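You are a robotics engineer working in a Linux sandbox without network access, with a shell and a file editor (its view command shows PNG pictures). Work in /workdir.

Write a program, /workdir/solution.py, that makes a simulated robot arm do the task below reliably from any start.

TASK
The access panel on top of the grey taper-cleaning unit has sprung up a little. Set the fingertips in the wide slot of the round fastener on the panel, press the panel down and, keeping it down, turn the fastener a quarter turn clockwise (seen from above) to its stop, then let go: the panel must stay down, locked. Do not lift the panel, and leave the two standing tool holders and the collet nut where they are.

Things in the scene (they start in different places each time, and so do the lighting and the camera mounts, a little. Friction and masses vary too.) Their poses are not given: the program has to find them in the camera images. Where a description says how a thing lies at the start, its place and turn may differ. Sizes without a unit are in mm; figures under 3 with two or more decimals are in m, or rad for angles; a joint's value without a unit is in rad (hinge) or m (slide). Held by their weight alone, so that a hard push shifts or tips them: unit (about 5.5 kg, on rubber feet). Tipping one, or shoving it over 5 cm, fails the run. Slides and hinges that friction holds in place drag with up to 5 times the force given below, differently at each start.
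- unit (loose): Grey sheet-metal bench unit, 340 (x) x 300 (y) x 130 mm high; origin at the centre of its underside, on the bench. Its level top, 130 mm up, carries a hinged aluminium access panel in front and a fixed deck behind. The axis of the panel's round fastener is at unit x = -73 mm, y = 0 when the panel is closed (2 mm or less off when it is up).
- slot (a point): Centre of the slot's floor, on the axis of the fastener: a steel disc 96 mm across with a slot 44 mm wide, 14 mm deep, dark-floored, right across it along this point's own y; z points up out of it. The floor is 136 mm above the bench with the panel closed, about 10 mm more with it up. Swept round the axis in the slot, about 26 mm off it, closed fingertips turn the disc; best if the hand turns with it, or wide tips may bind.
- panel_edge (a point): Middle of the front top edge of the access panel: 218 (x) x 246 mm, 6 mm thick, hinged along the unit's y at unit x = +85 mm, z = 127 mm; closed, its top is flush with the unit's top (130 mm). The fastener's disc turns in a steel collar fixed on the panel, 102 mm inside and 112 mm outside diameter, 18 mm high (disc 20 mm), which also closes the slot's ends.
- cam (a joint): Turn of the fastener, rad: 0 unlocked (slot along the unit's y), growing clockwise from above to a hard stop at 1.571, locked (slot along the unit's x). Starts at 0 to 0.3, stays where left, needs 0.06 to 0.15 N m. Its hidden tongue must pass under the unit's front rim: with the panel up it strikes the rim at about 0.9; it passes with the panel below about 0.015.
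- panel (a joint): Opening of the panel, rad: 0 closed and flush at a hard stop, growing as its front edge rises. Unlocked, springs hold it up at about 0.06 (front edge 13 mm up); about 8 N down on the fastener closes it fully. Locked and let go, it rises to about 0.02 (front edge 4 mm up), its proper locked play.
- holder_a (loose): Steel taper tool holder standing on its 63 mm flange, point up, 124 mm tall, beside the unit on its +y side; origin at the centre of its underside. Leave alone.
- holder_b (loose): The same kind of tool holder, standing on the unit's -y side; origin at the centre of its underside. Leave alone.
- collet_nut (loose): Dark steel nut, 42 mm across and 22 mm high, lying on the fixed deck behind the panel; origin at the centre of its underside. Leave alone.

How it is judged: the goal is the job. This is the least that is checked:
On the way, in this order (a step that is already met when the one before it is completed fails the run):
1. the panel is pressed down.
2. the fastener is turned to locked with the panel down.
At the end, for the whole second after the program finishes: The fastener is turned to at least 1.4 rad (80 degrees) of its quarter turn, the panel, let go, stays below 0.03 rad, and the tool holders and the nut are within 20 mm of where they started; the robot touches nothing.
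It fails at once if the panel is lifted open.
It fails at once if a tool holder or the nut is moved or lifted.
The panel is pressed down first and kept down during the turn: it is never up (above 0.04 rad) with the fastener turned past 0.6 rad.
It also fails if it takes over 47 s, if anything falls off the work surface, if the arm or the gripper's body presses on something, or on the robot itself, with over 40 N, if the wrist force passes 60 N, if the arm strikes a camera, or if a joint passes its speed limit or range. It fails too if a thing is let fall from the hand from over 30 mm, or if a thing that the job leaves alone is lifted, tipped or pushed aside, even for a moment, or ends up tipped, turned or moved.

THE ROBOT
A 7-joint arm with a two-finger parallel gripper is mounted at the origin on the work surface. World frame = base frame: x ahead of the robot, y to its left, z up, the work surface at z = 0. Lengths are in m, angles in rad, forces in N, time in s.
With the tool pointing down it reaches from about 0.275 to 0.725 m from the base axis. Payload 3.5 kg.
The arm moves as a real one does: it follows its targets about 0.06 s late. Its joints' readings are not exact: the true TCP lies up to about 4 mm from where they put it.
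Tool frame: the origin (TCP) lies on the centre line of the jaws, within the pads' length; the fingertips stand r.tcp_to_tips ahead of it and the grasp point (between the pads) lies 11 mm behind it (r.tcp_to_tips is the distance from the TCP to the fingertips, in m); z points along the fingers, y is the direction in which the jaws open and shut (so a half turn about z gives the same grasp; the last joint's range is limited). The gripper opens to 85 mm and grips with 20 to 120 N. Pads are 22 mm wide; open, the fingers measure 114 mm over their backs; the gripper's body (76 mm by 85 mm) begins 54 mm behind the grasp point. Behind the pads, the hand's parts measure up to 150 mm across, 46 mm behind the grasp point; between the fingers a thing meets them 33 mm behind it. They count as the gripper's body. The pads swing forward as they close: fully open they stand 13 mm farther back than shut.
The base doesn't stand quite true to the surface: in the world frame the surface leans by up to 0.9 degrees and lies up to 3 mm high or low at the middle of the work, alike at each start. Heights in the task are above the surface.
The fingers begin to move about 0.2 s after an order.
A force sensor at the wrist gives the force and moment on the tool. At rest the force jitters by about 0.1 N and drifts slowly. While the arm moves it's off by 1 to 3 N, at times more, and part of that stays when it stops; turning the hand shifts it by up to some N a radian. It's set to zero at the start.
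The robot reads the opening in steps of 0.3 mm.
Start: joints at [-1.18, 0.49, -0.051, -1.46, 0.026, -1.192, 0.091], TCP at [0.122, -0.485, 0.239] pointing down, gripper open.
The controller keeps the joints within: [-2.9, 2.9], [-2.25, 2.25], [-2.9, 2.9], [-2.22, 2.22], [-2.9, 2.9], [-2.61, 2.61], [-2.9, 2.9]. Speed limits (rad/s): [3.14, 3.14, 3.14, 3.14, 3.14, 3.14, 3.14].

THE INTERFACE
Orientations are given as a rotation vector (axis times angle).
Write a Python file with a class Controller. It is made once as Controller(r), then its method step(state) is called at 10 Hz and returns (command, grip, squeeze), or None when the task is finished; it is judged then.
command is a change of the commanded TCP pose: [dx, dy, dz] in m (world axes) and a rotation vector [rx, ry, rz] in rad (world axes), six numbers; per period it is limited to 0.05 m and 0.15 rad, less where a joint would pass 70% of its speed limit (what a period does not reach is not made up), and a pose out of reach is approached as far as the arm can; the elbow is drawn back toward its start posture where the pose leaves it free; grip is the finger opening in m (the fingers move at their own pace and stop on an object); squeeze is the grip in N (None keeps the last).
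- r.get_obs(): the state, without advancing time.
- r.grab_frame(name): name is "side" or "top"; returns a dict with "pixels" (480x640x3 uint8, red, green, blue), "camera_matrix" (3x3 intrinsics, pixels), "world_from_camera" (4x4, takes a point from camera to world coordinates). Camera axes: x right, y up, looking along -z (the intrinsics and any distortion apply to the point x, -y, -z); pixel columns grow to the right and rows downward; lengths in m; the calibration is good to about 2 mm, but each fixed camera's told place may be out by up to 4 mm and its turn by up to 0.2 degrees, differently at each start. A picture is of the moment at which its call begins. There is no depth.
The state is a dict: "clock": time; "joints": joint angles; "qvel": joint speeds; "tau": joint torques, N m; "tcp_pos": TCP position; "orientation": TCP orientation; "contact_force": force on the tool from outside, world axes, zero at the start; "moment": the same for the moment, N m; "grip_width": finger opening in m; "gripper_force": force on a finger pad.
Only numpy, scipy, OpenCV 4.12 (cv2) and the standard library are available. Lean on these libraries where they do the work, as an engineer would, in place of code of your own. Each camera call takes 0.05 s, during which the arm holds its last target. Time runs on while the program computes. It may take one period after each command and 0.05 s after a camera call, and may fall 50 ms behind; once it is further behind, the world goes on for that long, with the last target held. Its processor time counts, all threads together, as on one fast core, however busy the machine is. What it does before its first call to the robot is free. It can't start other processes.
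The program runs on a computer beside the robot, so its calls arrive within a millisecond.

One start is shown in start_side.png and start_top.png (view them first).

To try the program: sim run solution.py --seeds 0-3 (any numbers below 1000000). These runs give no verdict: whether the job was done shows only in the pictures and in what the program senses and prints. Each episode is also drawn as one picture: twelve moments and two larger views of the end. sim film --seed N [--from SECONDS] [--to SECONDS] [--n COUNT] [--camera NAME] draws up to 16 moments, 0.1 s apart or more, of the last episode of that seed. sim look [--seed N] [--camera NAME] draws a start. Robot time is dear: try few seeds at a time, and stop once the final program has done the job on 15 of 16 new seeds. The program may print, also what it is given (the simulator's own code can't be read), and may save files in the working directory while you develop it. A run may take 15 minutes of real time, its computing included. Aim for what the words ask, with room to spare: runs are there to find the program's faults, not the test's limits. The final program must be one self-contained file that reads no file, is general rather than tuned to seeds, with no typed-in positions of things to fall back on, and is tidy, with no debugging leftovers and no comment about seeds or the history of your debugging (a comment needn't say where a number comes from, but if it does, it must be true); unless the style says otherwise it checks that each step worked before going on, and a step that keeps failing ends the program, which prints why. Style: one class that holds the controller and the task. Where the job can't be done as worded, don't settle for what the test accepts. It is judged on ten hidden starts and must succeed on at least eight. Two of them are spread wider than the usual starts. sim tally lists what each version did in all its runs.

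View /workdir/start_side.png

View /workdir/start_top.png

```bash
cd /workdir; ls -la; sim --help; sim run --help; sim look --help; sim film --help; nproc; python3 -c "import cv2,scipy,numpy;print(cv2.__version__,scipy.__version__,numpy.__version__)"
```

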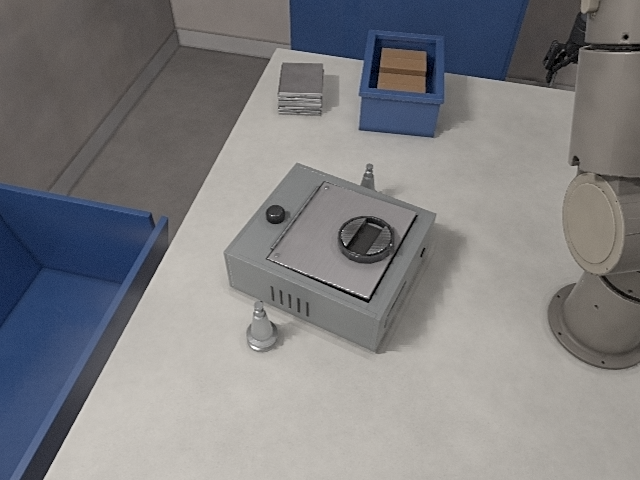

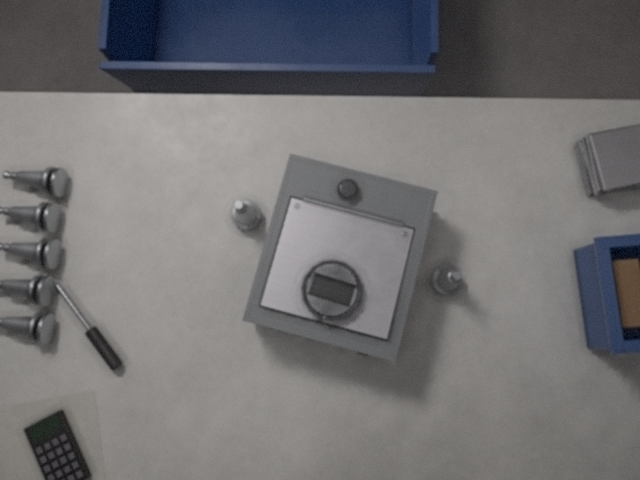

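```text
total 752
drwxr-xr-x  3 agent agent   4096 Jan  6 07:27 .
drwxr-xr-x 23 root  root    4096 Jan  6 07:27 ..
drwxr-xr-x  2 agent agent   4096 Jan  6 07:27 pics
-rw-r--r--  1 agent agent 387096 Jan  1  1970 start_side.png
-rw-r--r--  1 agent agent 365374 Jan  1  1970 start_top.png
usage: sim [-h] {run,look,film,tally} ...

positional arguments:
  {run,look,film,tally}

options:
  -h, --help            show this help message and exit
usage: sim run [-h] [--seeds SEEDS] [--film] program

positional arguments:
  program

options:
  -h, --help     show this help message and exit
  --seeds SEEDS
  --film
usage: sim look [-h] [--seed SEED] [--camera CAMERA]

options:
  -h, --help       show this help message and exit
  --seed SEED
  --camera CAMERA
usage: sim film [-h] [--seed SEED] [--from START] [--to STOP] [--n N]
                [--camera CAMERA]

options:
  -h, --help       show this help message and exit
  --seed SEED
  --from START
  --to STOP
  --n N
  --camera CAMERA
4
4.12.0 1.16.1 2.3.5
```

```bash
cd /workdir; mkdir -p dev data; cat > dev/probe.py <<'E'
import numpy as np, pickle, time, os
class Controller:
    def __init__(s,r):
        s.r=r
    def step(s,st):
        r=s.r
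        d={'st':st,'tips':r.tcp_to_tips}
        for c in('top','side'):
            d[c]=[r.grab_frame(c) for _ in range(3)]
        print(st,r.tcp_to_tips,[a for a in dir(r) if a[0]!='_'])
        for c in('top','side'): print({k:v for k,v in d[c][0].items() if k!='pixels'})
        n=len(os.listdir('/workdir/data'))
        pickle.dump(d,open('/workdir/data/p_%d.pkl'%time.time_ns(),'wb'))
        return None
E
sim run dev/probe.py --seeds 0-1; ls data pics; sim tally
```

```text
seed 0: ran (1.6 s)
  peaks (forces smoothed over 0.04 s; joint_speed as a share of its limit): {'wrist_N': 0.06, 'joint_speed': 0.0}
  printed:
    {'clock': 0.0, 'joints': array([-1.17948252,  0.48993626, -0.04884891, -1.46664358,  0.02672288,
           -1.19235673,  0.0911352 ]), 'qvel': array([ 8.02301473e-04, -6.74844279e-04,  3.90418078e-04,  4.60179331e-04,
            5.59038440e-04,  1.03298055e-03,  9.67469004e-05]), 'tau': array([-6.52307689e-01, -7.44256963e+01, -7.58042700e+00,  2.30804990e+01,
           -2.00822432e+00, -5.85767581e-02,  7.29053523e-03]), 'tcp_pos': array([ 0.12188281, -0.4817972 ,  0.23703254]), 'orientation': array([-2.47414615,  1.92765494,  0.00738493]), 'contact_force': array([0., 0., 0.]), 'moment': array([-0.0016267 , -0.00105221, -0.00244682]), 'gripper_force': 0.0, 'grip_width': 0.085412} 0.008 ['Unreachable', 'get_obs', 'grab_frame', 'tcp_to_tips']
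    {'camera_matrix': array([[587.97688647,   0.        , 324.76078355],
           [  0.        , 587.97688647, 248.83062087],
           [  0.        ,   0.        ,   1.        ]]), 'world_from_camera': array([[-5.89752344e-03,  9.91045054e-01, -1.33397599e-01,
             4.19834776e-01],
           [-9.99960313e-01, -6.73550107e-03, -5.83140663e-03,
            -5.27266931e-04],
           [-6.67768637e-03,  1.33357914e-01,  9.91045446e-01,
             1.24106172e+00],
           [ 0.00000000e+00,  0.00000000e+00,  0.00000000e+00,
             1.00000000e+00]])}
    {'camera_matrix': array([[564.63948477,   0.        , 324.88628912],
           [  0.        , 564.63948477, 241.61942596],
           [  0.        ,   0.        ,   1.        ]]), 'world_from_camera': array([[-0.97912827,  0.15865205, -0.1270329 ,  0.42879871],
           [-0.20315704, -0.7457792 ,  0.63446088,  0.73170022],
           [ 0.00592002,  0.64702621,  0.76244478,  0.98053366],
           [ 0.        ,  0.        ,  0.        ,  1.        ]])}
seed 1: ran (1.6 s)
  peaks (forces smoothed over 0.04 s; joint_speed as a share of its limit): {'wrist_N': 0.06, 'joint_speed': 0.0}
  printed:
    {'clock': 0.0, 'joints': array([-1.17945984,  0.48995705, -0.04888055, -1.46666616,  0.02672929,
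           -1.19229672,  0.09109036]), 'qvel': array([ 0.00093512, -0.00033754,  0.00212325,  0.00124591,  0.00067305,
            0.00034357,  0.00035696]), 'tau': array([-6.51266099e-01, -7.44179459e+01, -7.57670109e+00,  2.30897250e+01,
           -2.00132035e+00, -5.56000561e-02,  7.16918459e-03]), 'tcp_pos': array([ 0.12188179, -0.4818023 ,  0.2370177 ]), 'orientation': array([-2.47419557,  1.92762076,  0.00737041]), 'contact_force': array([0., 0., 0.]), 'moment': array([ 0.00241454, -0.00552436,  0.00163444]), 'gripper_force': 0.0, 'grip_width': 0.085412} 0.008 ['Unreachable', 'get_obs', 'grab_frame', 'tcp_to_tips']
    {'camera_matrix': array([[587.97688647,   0.        , 324.76078355],
           [  0.        , 587.97688647, 248.83062087],
           [  0.        ,   0.        ,   1.        ]]), 'world_from_camera': array([[-0.02039176,  0.98976123, -0.14126886,  0.40379384],
           [-0.99974342, -0.02158003, -0.00688442,  0.00876847],
           [-0.00986252,  0.14109223,  0.98994733,  1.26436136],
           [ 0.        ,  0.        ,  0.        ,  1.        ]])}
    {'camera_matrix': array([[564.63948477,   0.        , 324.88628912],
           [  0.        , 564.63948477, 241.61942596],
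           [  0.        ,   0.        ,   1.        ]]), 'world_from_camera': array([[-0.98560389,  0.1153142 , -0.12364304,  0.42787263],
           [-0.16774757, -0.75828553,  0.62997127,  0.74644236],
           [-0.0211121 ,  0.64164296,  0.76671285,  0.99591173],
           [ 0.        ,  0.        ,  0.        ,  1.        ]])}
2 run
data:
p_1799220713349307503.pkl
p_1799220714095545028.pkl

pics:
version 1, dev/probe.py: 2 runs, on seeds 0-1; peak wrist force 0 N, highest fall 0 mm, largest shift of a thing to be left alone 0 mm
The program as it stands hasn't run.
```

```bash
cd /workdir; for s in 2 3; do sim look --seed $s; done; sim look --seed 4 --camera top; ls -la pics .
```

```text
picture: /workdir/pics/look_1.png
picture: /workdir/pics/look_2.png
picture: /workdir/pics/look_3.png
.:
total 760
drwxr-xr-x  5 agent agent   4096 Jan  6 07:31 .
drwxr-xr-x 23 root  root    4096 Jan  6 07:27 ..
drwxr-xr-x  2 agent agent   4096 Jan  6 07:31 data
drwxr-xr-x  2 agent agent   4096 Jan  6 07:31 dev
drwxr-xr-x  2 agent agent   4096 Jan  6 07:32 pics
-rw-r--r--  1 agent agent 387096 Jan  1  1970 start_side.png
-rw-r--r--  1 agent agent 365374 Jan  1  1970 start_top.png

pics:
total 1124
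drwxr-xr-x 2 agent agent   4096 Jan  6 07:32 .
drwxr-xr-x 5 agent agent   4096 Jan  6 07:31 ..
-rw-r--r-- 1 agent agent 386204 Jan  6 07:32 look_1.png
-rw-r--r-- 1 agent agent 386860 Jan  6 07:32 look_2.png
-rw-r--r-- 1 agent agent 361475 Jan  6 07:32 look_3.png
```

```bash
cd /workdir; sed -i '/print/d' dev/probe.py; sim run dev/probe.py --seeds 2-11 | grep -c ran; cat > dev/mont.py <<'E'
import pickle,glob,cv2,numpy as np
fs=sorted(glob.glob('data/p_*.pkl'))
for c in('top','side'):
    ims=[cv2.resize(pickle.load(open(f,'rb'))[c][0]['pixels'][:,:,::-1],(480,360),interpolation=cv2.INTER_AREA) for f in fs]
    cv2.imwrite(f'pics/m_{c}.png',np.vstack([np.hstack(ims[i:i+4]) for i in range(0,12,4)]))
E
python3 dev/mont.py
```

View /workdir/pics/m_top.png

View /workdir/pics/m_side.png

```text
10
```

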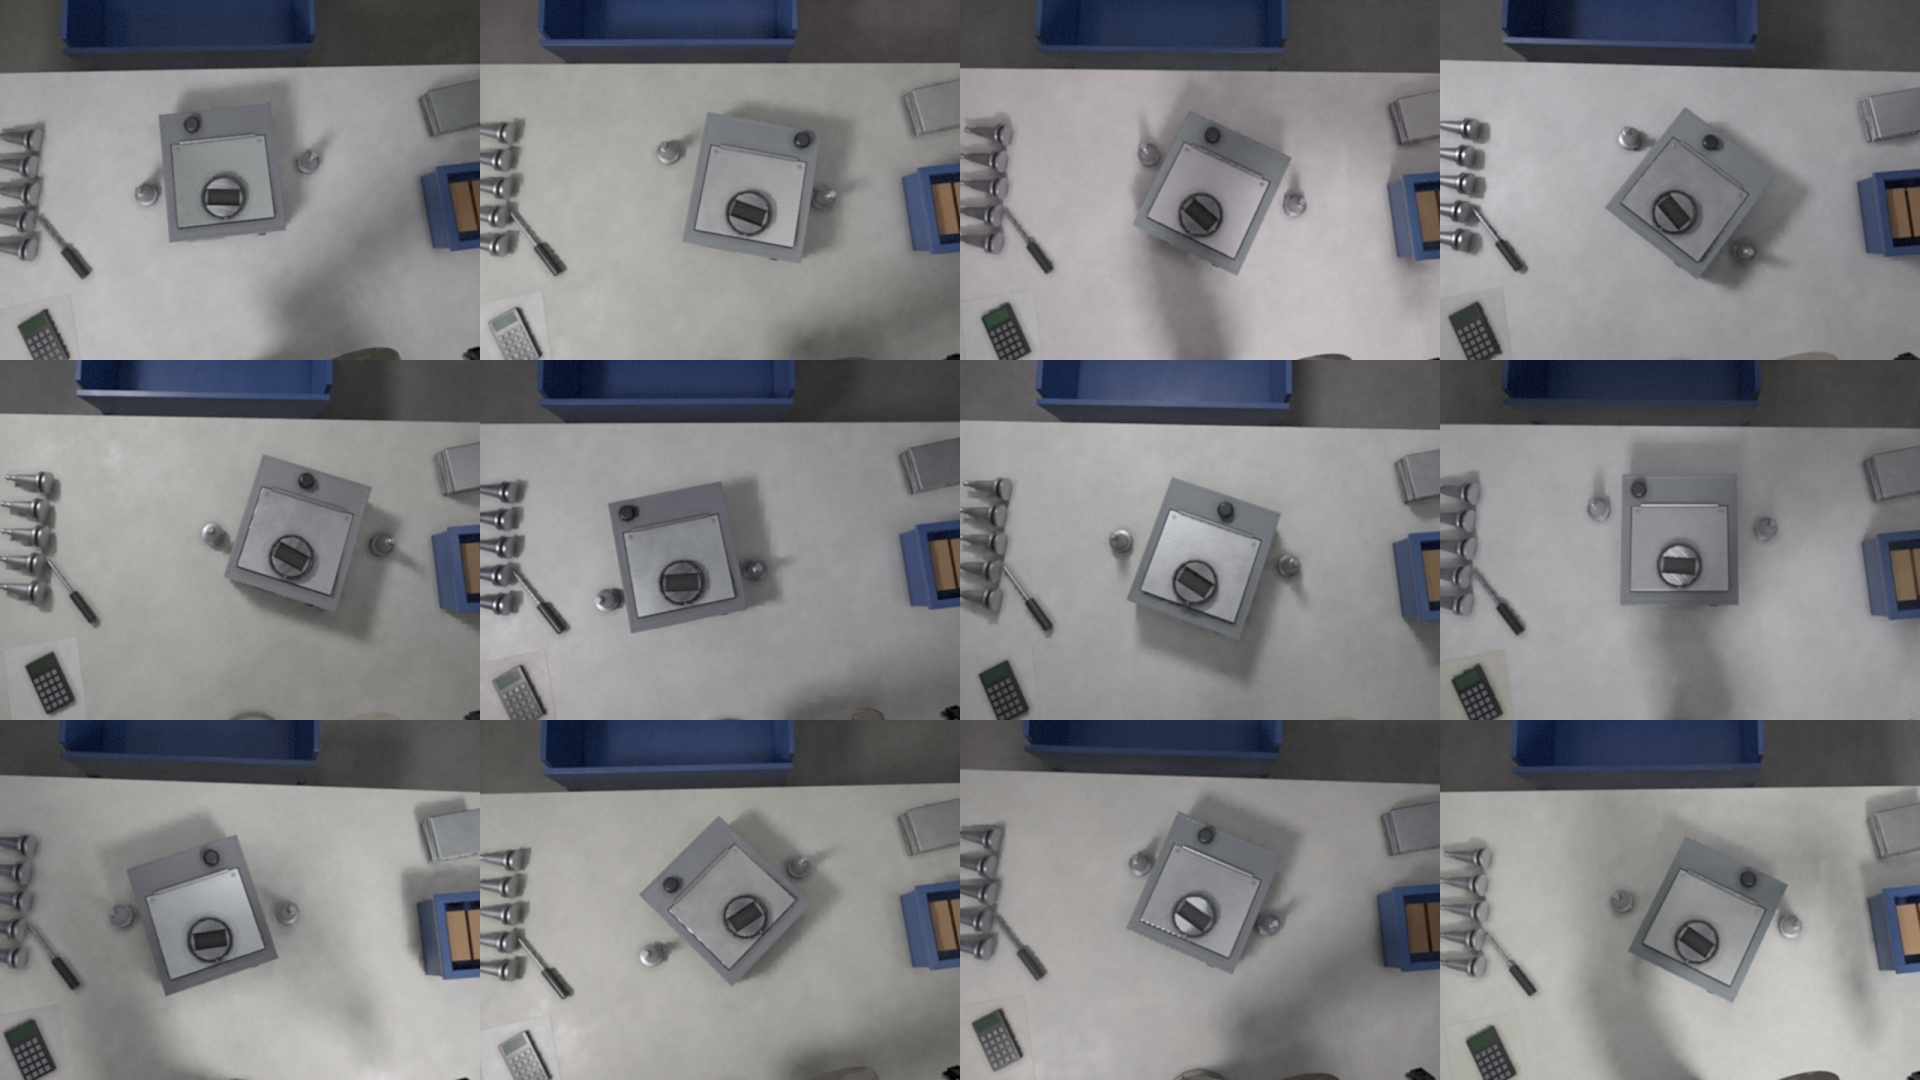

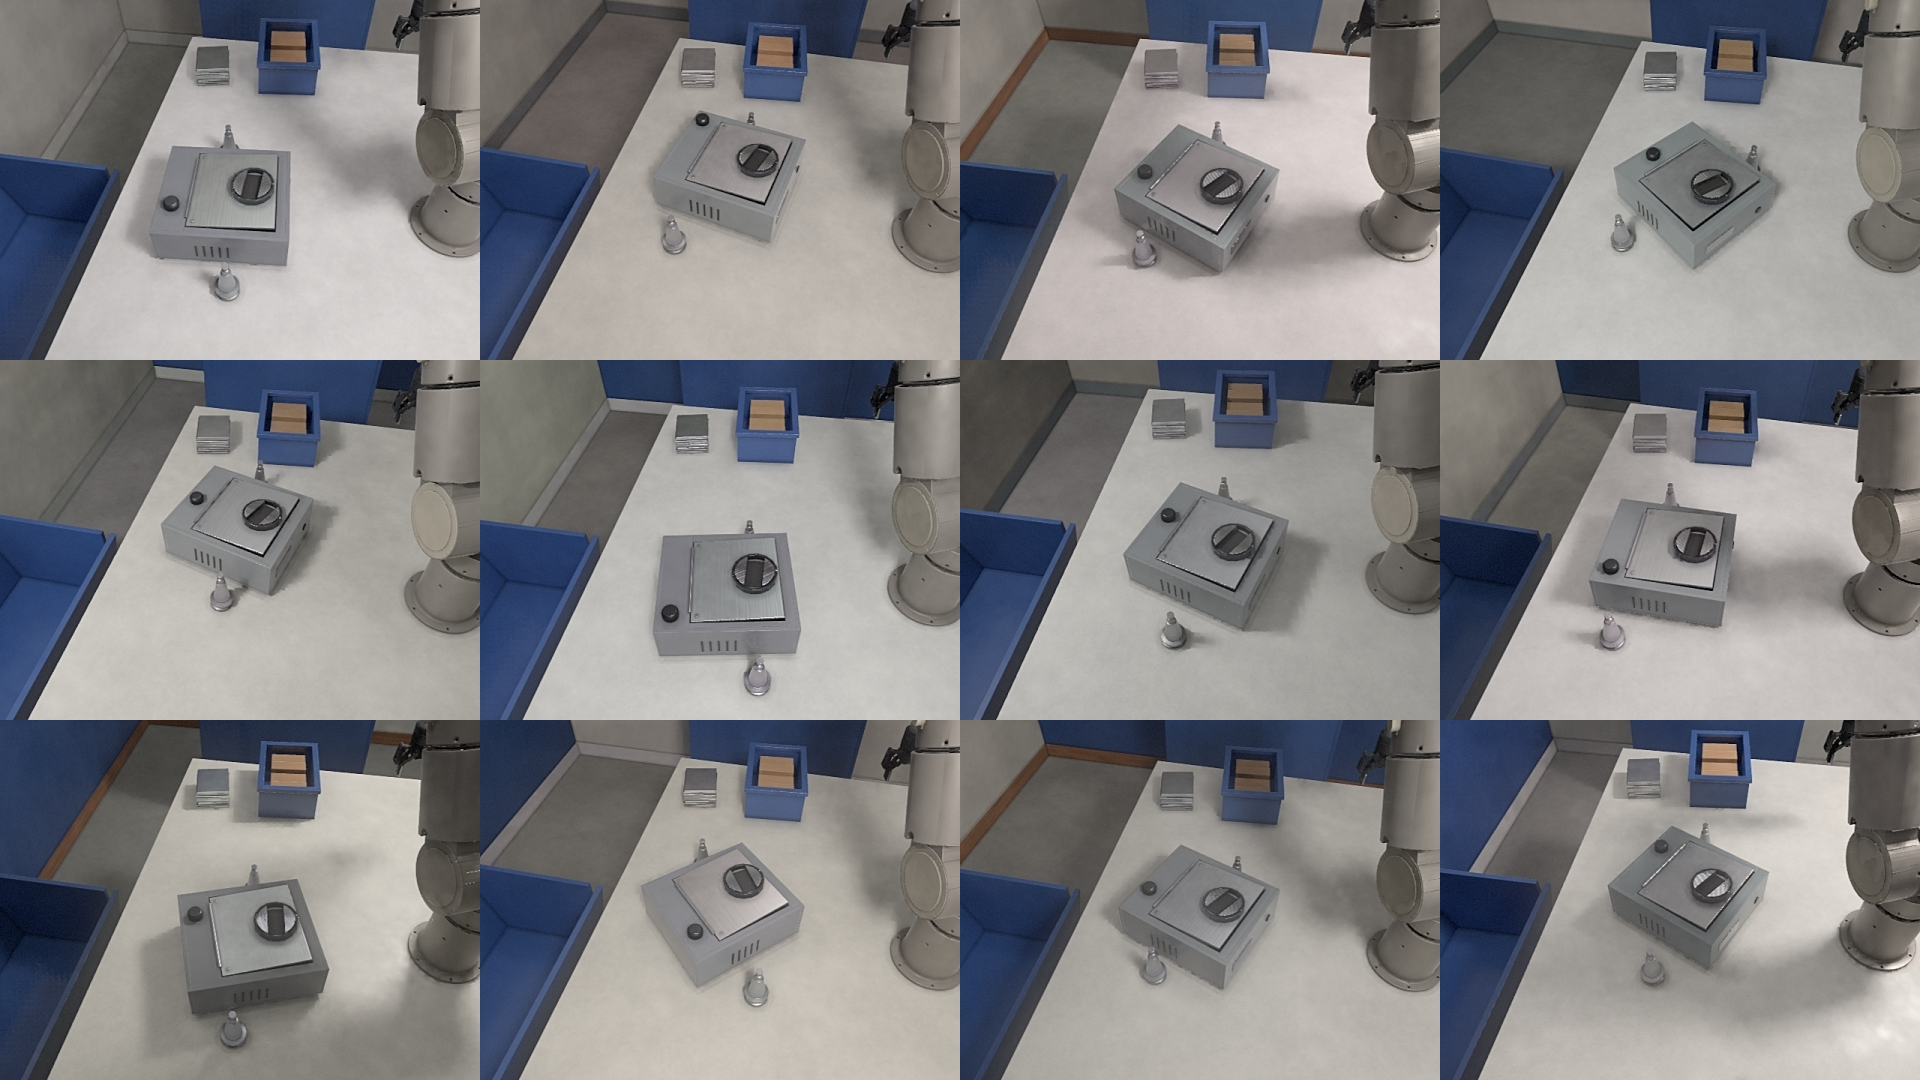

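```bash
cd /workdir; cat > dev/rect.py <<'E'
import pickle,glob,cv2,numpy as np
fs=sorted(glob.glob('data/p_*.pkl'))
def proj(f,P):
    T=np.linalg.inv(f['world_from_camera']); c=(P@T[:3,:3].T+T[:3,3])*[1,-1,-1]
    u=c@f['camera_matrix'].T; return u[...,:2]/u[...,2:]
def rect(f,img,c,z,half,res):
    a=np.arange(-half,half+1e-9,res); X,Y=np.meshgrid(c[0]-a,c[1]-a,indexing='ij')
    uv=proj(f,np.stack([X,Y,X*0+z],-1)).astype(np.float32)
    return cv2.remap(img,uv[...,0],uv[...,1],cv2.INTER_CUBIC)
px=[(224,197),(268,213),(241,215),(234,212),(291,196),(202,222),(235,222),(239,205),(210,220),(265,197),(234,194),(257,221)]
out=[]
for f,p in list(zip(fs,px))[:6]:
    d=pickle.load(open(f,'rb')); t=d['top'][0]
    v=np.linalg.inv(t['camera_matrix'])@[p[0]*4/3,p[1]*4/3,1]*[1,-1,-1]; T=t['world_from_camera']; v=T[:3,:3]@v
    c=T[:3,3]+v*(0.155-T[2,3])/v[2]; print(c)
    for cam in('top','side'):
        im=np.mean([x['pixels'] for x in d[cam]],0).astype(np.float32)
        out.append(rect(d[cam][0],im,c,0.158,0.08,0.16/449)[:,:,::-1]*1.3)
cv2.imwrite('pics/r.png',np.vstack([np.hstack(out[i:i+4]) for i in range(0,12,4)]).clip(0,255).astype(np.uint8))
E
python3 dev/rect.py
```

View /workdir/pics/r.png

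```text
[0.53663069 0.06660409 0.155     ]
[ 0.50002652 -0.05395183  0.155     ]
[0.4974544  0.03198435 0.155     ]
[0.50123986 0.03066148 0.155     ]
[ 0.52683701 -0.08817096  0.155     ]
[0.46882296 0.11454914 0.155     ]
```

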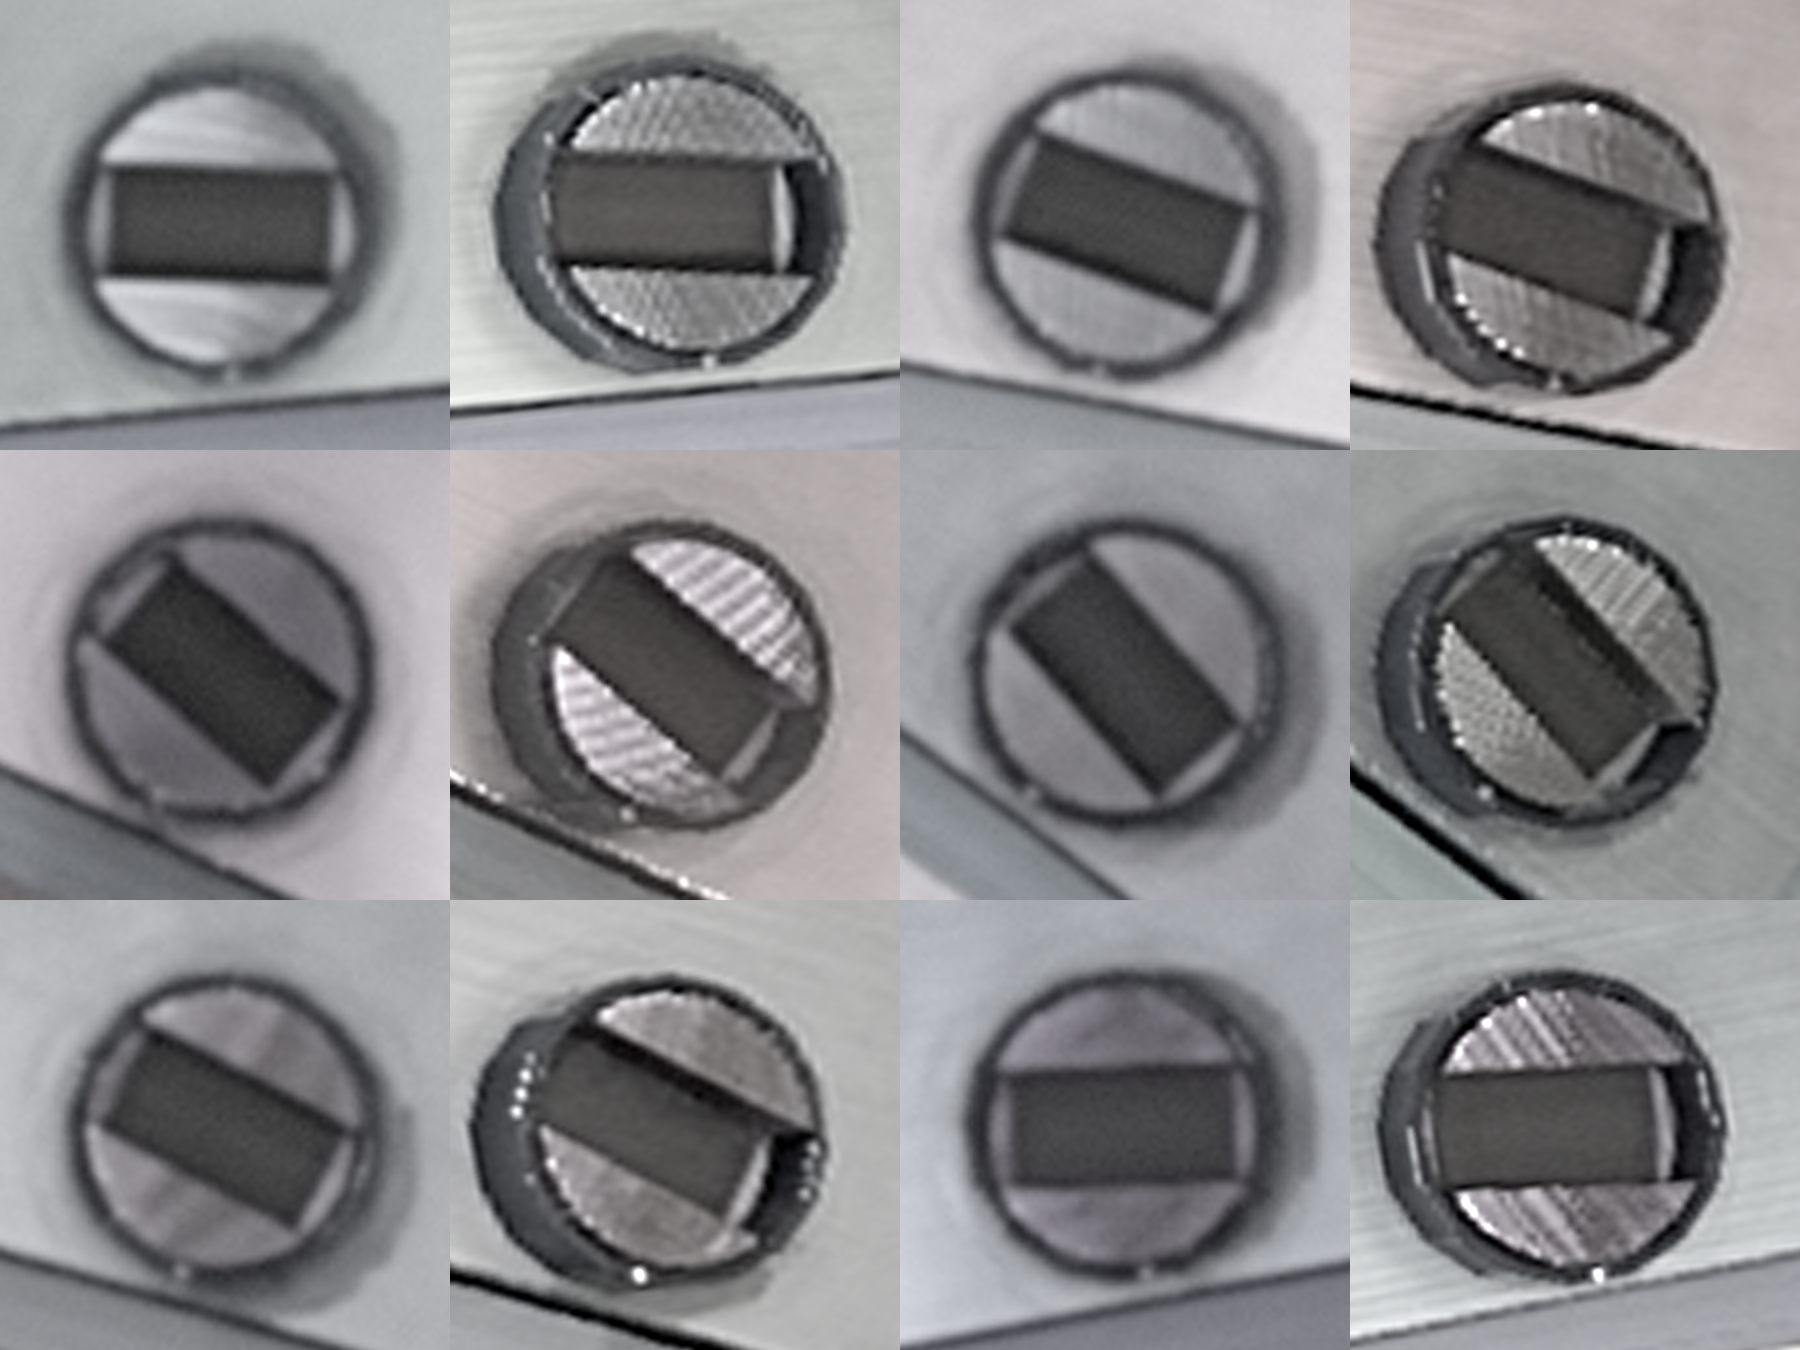

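```bash
cd /workdir; cat > solution.py <<'E'
"""Press the access panel down and lock its quarter-turn fastener.

The jaws are half opened along the slot, so the two fingertips act as the blade
of a screwdriver: the hand turns about the fastener's axis and applies a couple,
with almost no sideways push on the loose unit.
"""
import cv2
import numpy as np
from scipy.ndimage import map_coordinates
from scipy.optimize import minimize
from scipy.spatial.transform import Rotation


class Controller:
    # Geometry of the unit (m, rad). Unit-frame x is measured from the fastener's axis.
    DISC_RADIUS = 0.048
    COLLAR_RADIUS = 0.056
    SLOT_HALF_WIDTH = 0.022
    SLOT_DEPTH = 0.014
    FLOOR_Z = 0.136
    TOP_Z = 0.130
    HINGE_X = 0.158
    UNIT_OUTLINE = (-0.097, 0.243, 0.150)     # front x, back x, half width
    PANEL_OUTLINE = (-0.060, 0.158, 0.123)
    PANEL_SPRUNG = 0.06
    PANEL_LOCKED = 0.02
    CAM_STOP = np.pi / 2

    #MOTION_CONSTANTS

    # ---------------------------------------------------------------- vision

    def _grab(self, name):
        """A camera's frame, with the log brightness of three averaged pictures."""
        frames = [self.r.grab_frame(name) for _ in range(3)]
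        grey = np.mean([cv2.cvtColor(f["pixels"], cv2.COLOR_RGB2GRAY) for f in frames], axis=0)
        return dict(frames[0], log=cv2.GaussianBlur(np.log(grey + 10.0), (0, 0), 0.7))

    @staticmethod
    def _sample(view, points):
        """Log brightness that a camera sees at world points."""
        pose = view["world_from_camera"]
        rays = ((points - pose[:3, 3]) @ pose[:3, :3] * [1, -1, -1]) @ view["camera_matrix"].T
        rows_columns = [rays[..., 1] / rays[..., 2], rays[..., 0] / rays[..., 2]]
        return map_coordinates(view["log"], rows_columns, order=1, mode="nearest")

    @staticmethod
    def _place(points, x, y, yaw, z):
        """World points of a level figure laid at (x, y, z) and turned by yaw."""
        c, s = np.cos(yaw), np.sin(yaw)
        u, v = points[..., 0], points[..., 1]
        return np.stack(np.broadcast_arrays(x + c * u - s * v, y + s * u + c * v, z), axis=-1)

    def _disc_z(self, panel):
        """Height of the disc's top with the panel open by the given angle."""
        return self.FLOOR_Z + self.SLOT_DEPTH + self.HINGE_X * panel

    def _search_disc(self, view, panel):
        """Best template match within the arm's reach: (score, [x, y, disc yaw])."""
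        pitch, half = 0.003, 20
        xs, ys = np.arange(0.15, 0.85, pitch), np.arange(-0.55, 0.55, pitch)
        grid = np.stack(np.meshgrid(xs, ys, [self._disc_z(panel)], indexing="ij"), axis=-1)
        plan = self._sample(view, grid[:, :, 0]).astype(np.float32)
        u, v = np.mgrid[-half:half + 1, -half:half + 1] * pitch
        radius = np.hypot(u, v)
        best = (-1.0, None)
        for yaw in np.radians(np.arange(0, 180, 10)):
            across = np.abs(u * np.cos(yaw) + v * np.sin(yaw))
            along = np.abs(v * np.cos(yaw) - u * np.sin(yaw))
            shade = np.select(
                [radius > self.COLLAR_RADIUS, radius > self.DISC_RADIUS,
                 across > self.SLOT_HALF_WIDTH, along > 0.040],
                [1.0, 0.25, 0.75, 0.5], 0.0).astype(np.float32)
            match = cv2.matchTemplate(plan, cv2.GaussianBlur(shade, (0, 0), 0.8),
                                      cv2.TM_CCOEFF_NORMED)
            _, score, _, (column, row) = cv2.minMaxLoc(match)
            if score > best[0]:
                best = (score, np.array([xs[row + half], ys[column + half], yaw]))
        return best

    def _fit_disc(self, view, guess, panel):
        """Fit the outline of the disc's two bright halves: (contrast, [x, y, disc yaw])."""
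        along = np.linspace(-0.034, 0.034, 30)
        arc = np.linspace(-0.95, 0.95, 30)
        rim = np.column_stack([np.cos(arc), np.sin(arc)])
        edge = np.vstack([np.column_stack([np.full(30, self.SLOT_HALF_WIDTH), along]),
                          self.DISC_RADIUS * rim])
        outward = np.vstack([np.tile([-1.0, 0.0], (30, 1)), rim])
        pairs = np.stack([edge - 0.0025 * outward, edge + 0.0025 * outward])
        pairs = np.concatenate([pairs, -pairs], axis=1)

        def cost(pose):
            bright, dark = self._sample(view, self._place(pairs, *pose, self._disc_z(panel)))
            return -np.mean(np.tanh(bright - dark))

        shifts = np.arange(-0.012, 0.0121, 0.003)
        start = min((guess + [dx, dy, 0.0] for dx in shifts for dy in shifts), key=cost)
        simplex = start + np.vstack([np.zeros(3), np.diag([0.002, 0.002, 0.06])])
        fit = minimize(cost, start, method="Nelder-Mead",
                       options=dict(initial_simplex=simplex, xatol=1e-4, fatol=1e-4))
        return -fit.fun, fit.x

    def _outline_strength(self, view, x, y, yaw, outline, panel):
        """Mean edge strength along the front and the sides of a rectangle on the unit."""
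        front, back, half = outline
        t = np.linspace(0.05, 0.95, 30)
        side = np.column_stack([front + t * (back - front), np.full(30, half)])
        edge = np.vstack([side, side * [1, -1],
                          np.column_stack([np.full(30, front), half * (2 * t - 1)])])
        normal = np.repeat([[0, 1], [0, -1], [-1, 0]], 30, axis=0)
        strips = edge + np.linspace(-0.004, 0.004, 5)[:, None, None] * normal
        z = self.TOP_Z + (self.HINGE_X - strips[..., 0]) * panel
        profiles = self._sample(view, self._place(strips, x, y, yaw, z))
        profiles = profiles.reshape(5, 3, 30).mean(axis=2)
        return np.mean(np.sqrt(np.abs(np.diff(profiles, axis=0)).sum(axis=0)))

    def _fit_unit_yaw(self, views, discs, panel):
        """Yaw of the unit, from its outline and the panel's around the fastener."""
        def strength(yaw):
            return sum(self._outline_strength(view, *disc[:2], yaw, self.UNIT_OUTLINE, 0.0)
                       + self._outline_strength(view, *disc[:2], yaw, self.PANEL_OUTLINE, panel)
                       for view, disc in zip(views, discs))

        turns = np.arange(-0.15, 0.45, 0.02)
        yaw = max(discs[0][2] + np.concatenate([turns, turns + np.pi]), key=strength)
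        return max(yaw + np.arange(-0.02, 0.021, 0.004), key=strength)
E
cat > dev/vis.py <<'E'
import sys,pickle,glob,cv2,numpy as np,time
sys.path.insert(0,'.')
from solution import Controller as C
class R:
    def __init__(s,d): s.d=d;s.i=0
    def grab_frame(s,n): s.i+=1; return s.d[n][s.i%3]
def proj(f,P):
    T=np.linalg.inv(f['world_from_camera']); c=(P@T[:3,:3].T+T[:3,3])*[1,-1,-1]
    u=c@f['camera_matrix'].T; return u[...,:2]/u[...,2:]
out=[]
for f in sorted(glob.glob('data/p_*.pkl')):
    c=C.__new__(C); c.r=R(pickle.load(open(f,'rb'))); t=time.time()
    V=[c._grab('top'),c._grab('side')]
    sc,g=c._search_disc(V[0],.06); sc2,g2=c._search_disc(V[1],.06)
    a,p=c._fit_disc(V[0],g,.06); b,q=c._fit_disc(V[1],p,.06)
    yaw=c._fit_unit_yaw(V,[p,q],.06); t=time.time()-t
    y0=c._fit_unit_yaw(V[:1],[p],.06); y1=c._fit_unit_yaw(V[1:],[q],.06)
    w=lambda a:(a+np.pi)%(2*np.pi)-np.pi
    print(f'{sc:.2f} {sc2:.2f} {np.linalg.norm((g-g2)[:2])*1e3:.0f} c {a:.2f} {b:.2f}',p.round(4),((q-p)*[1e3,1e3,57.3]).round(1),f'yaw {w(yaw):.3f} {w(y0-yaw):.3f} {w(y1-yaw):.3f} cam {(yaw-p[2]+1)%np.pi-1:.3f} t {t:.2f}')
    for v,d in zip(V,(p,q)):
        im=cv2.resize(v['pixels'][:,:,::-1],None,fx=2,fy=2,interpolation=cv2.INTER_CUBIC)
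        def dr(P,col):
            cv2.polylines(im,[((proj(v,P)*2+.5)*16).astype(np.int32)],True,col,1,cv2.LINE_AA,4)
        for o,pa in((c.UNIT_OUTLINE,0),(c.PANEL_OUTLINE,.06)):
            P=np.array([[o[0],o[2]],[o[1],o[2]],[o[1],-o[2]],[o[0],-o[2]]]); dr(c._place(P,*d[:2],yaw,.13+(c.HINGE_X-P[:,0])*pa),(0,255,0))
        an=np.linspace(-1.09,1.09,20);P=.048*np.c_[np.cos(an),np.sin(an)]
        for s in(1,-1): dr(c._place(s*P,*d,c._disc_z(.06)),(0,0,255))
        ce=proj(v,c._place(np.array([[.073,0]]),*d[:2],yaw,.13))[0]*2
        out.append(cv2.getRectSubPix(im,(480,480),tuple(ce)))
cv2.imwrite('pics/v.png',np.vstack([np.hstack(out[i:i+4]) for i in range(0,12,4)]))
E
python3 dev/vis.py
```

View /workdir/pics/v.png

```text
0.84 0.74 7 c 0.53 0.56 [ 0.5366  0.0695 -0.0427] [ 4.  -7.1  0.2] yaw 0.087 0.004 -0.005 cam 0.130 t 0.51
0.92 0.76 7 c 0.52 0.53 [ 0.5006 -0.0539  2.7933] [-5.5  1.6  0.2] yaw -0.186 0.000 -0.004 cam 0.162 t 0.44
0.91 0.68 0 c 0.44 0.53 [0.498  0.0333 2.4298] [-0.8 -3.1  0.3] yaw -0.434 0.000 0.001 cam 0.278 t 0.43
0.85 0.66 7 c 0.52 0.57 [0.5016 0.0313 2.3041] [ 1.1  3.1 -0.7] yaw -0.635 -0.000 -0.001 cam 0.202 t 0.38
0.86 0.66 0 c 0.47 0.48 [ 0.526  -0.087   2.6575] [-0.9  0.4 -0.4] yaw -0.286 0.004 -0.003 cam 0.198 t 0.37
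0.86 0.74 6 c 0.44 0.60 [0.4682 0.1169 0.0381] [-0.2  0.9  0.5] yaw 0.188 0.004 0.000 cam 0.150 t 0.41
0.83 0.66 6 c 0.52 0.42 [0.4746 0.0494 2.5969] [ 0.3  3.3 -0.6] yaw -0.307 -0.004 0.002 cam 0.238 t 0.44
0.75 0.71 0 c 0.51 0.63 [ 0.5238  0.0176 -0.0591] [0.9 0.8 0.4] yaw 0.003 0.004 -0.005 cam 0.062 t 0.43
0.90 0.68 277 c 0.51 0.61 [0.4779 0.0822 0.1742] [-1.6 -2.8 -0.1] yaw 0.344 0.000 0.001 cam 0.170 t 0.46
0.86 0.73 11 c 0.48 0.42 [ 0.5443 -0.0403  0.5606] [-3.1  6.2 -0.1] yaw 0.775 0.004 0.001 cam 0.214 t 0.36
0.74 0.73 7 c 0.51 0.37 [0.5228 0.0304 2.5451] [-3.1  3.9 -0.3] yaw -0.374 -0.004 0.006 cam 0.222 t 0.37
0.89 0.61 193 c 0.48 0.54 [ 0.4739 -0.0053  2.528 ] [ 7.4 -1.  -0.5] yaw -0.464 0.000 0.000 cam 0.150 t 0.38
```

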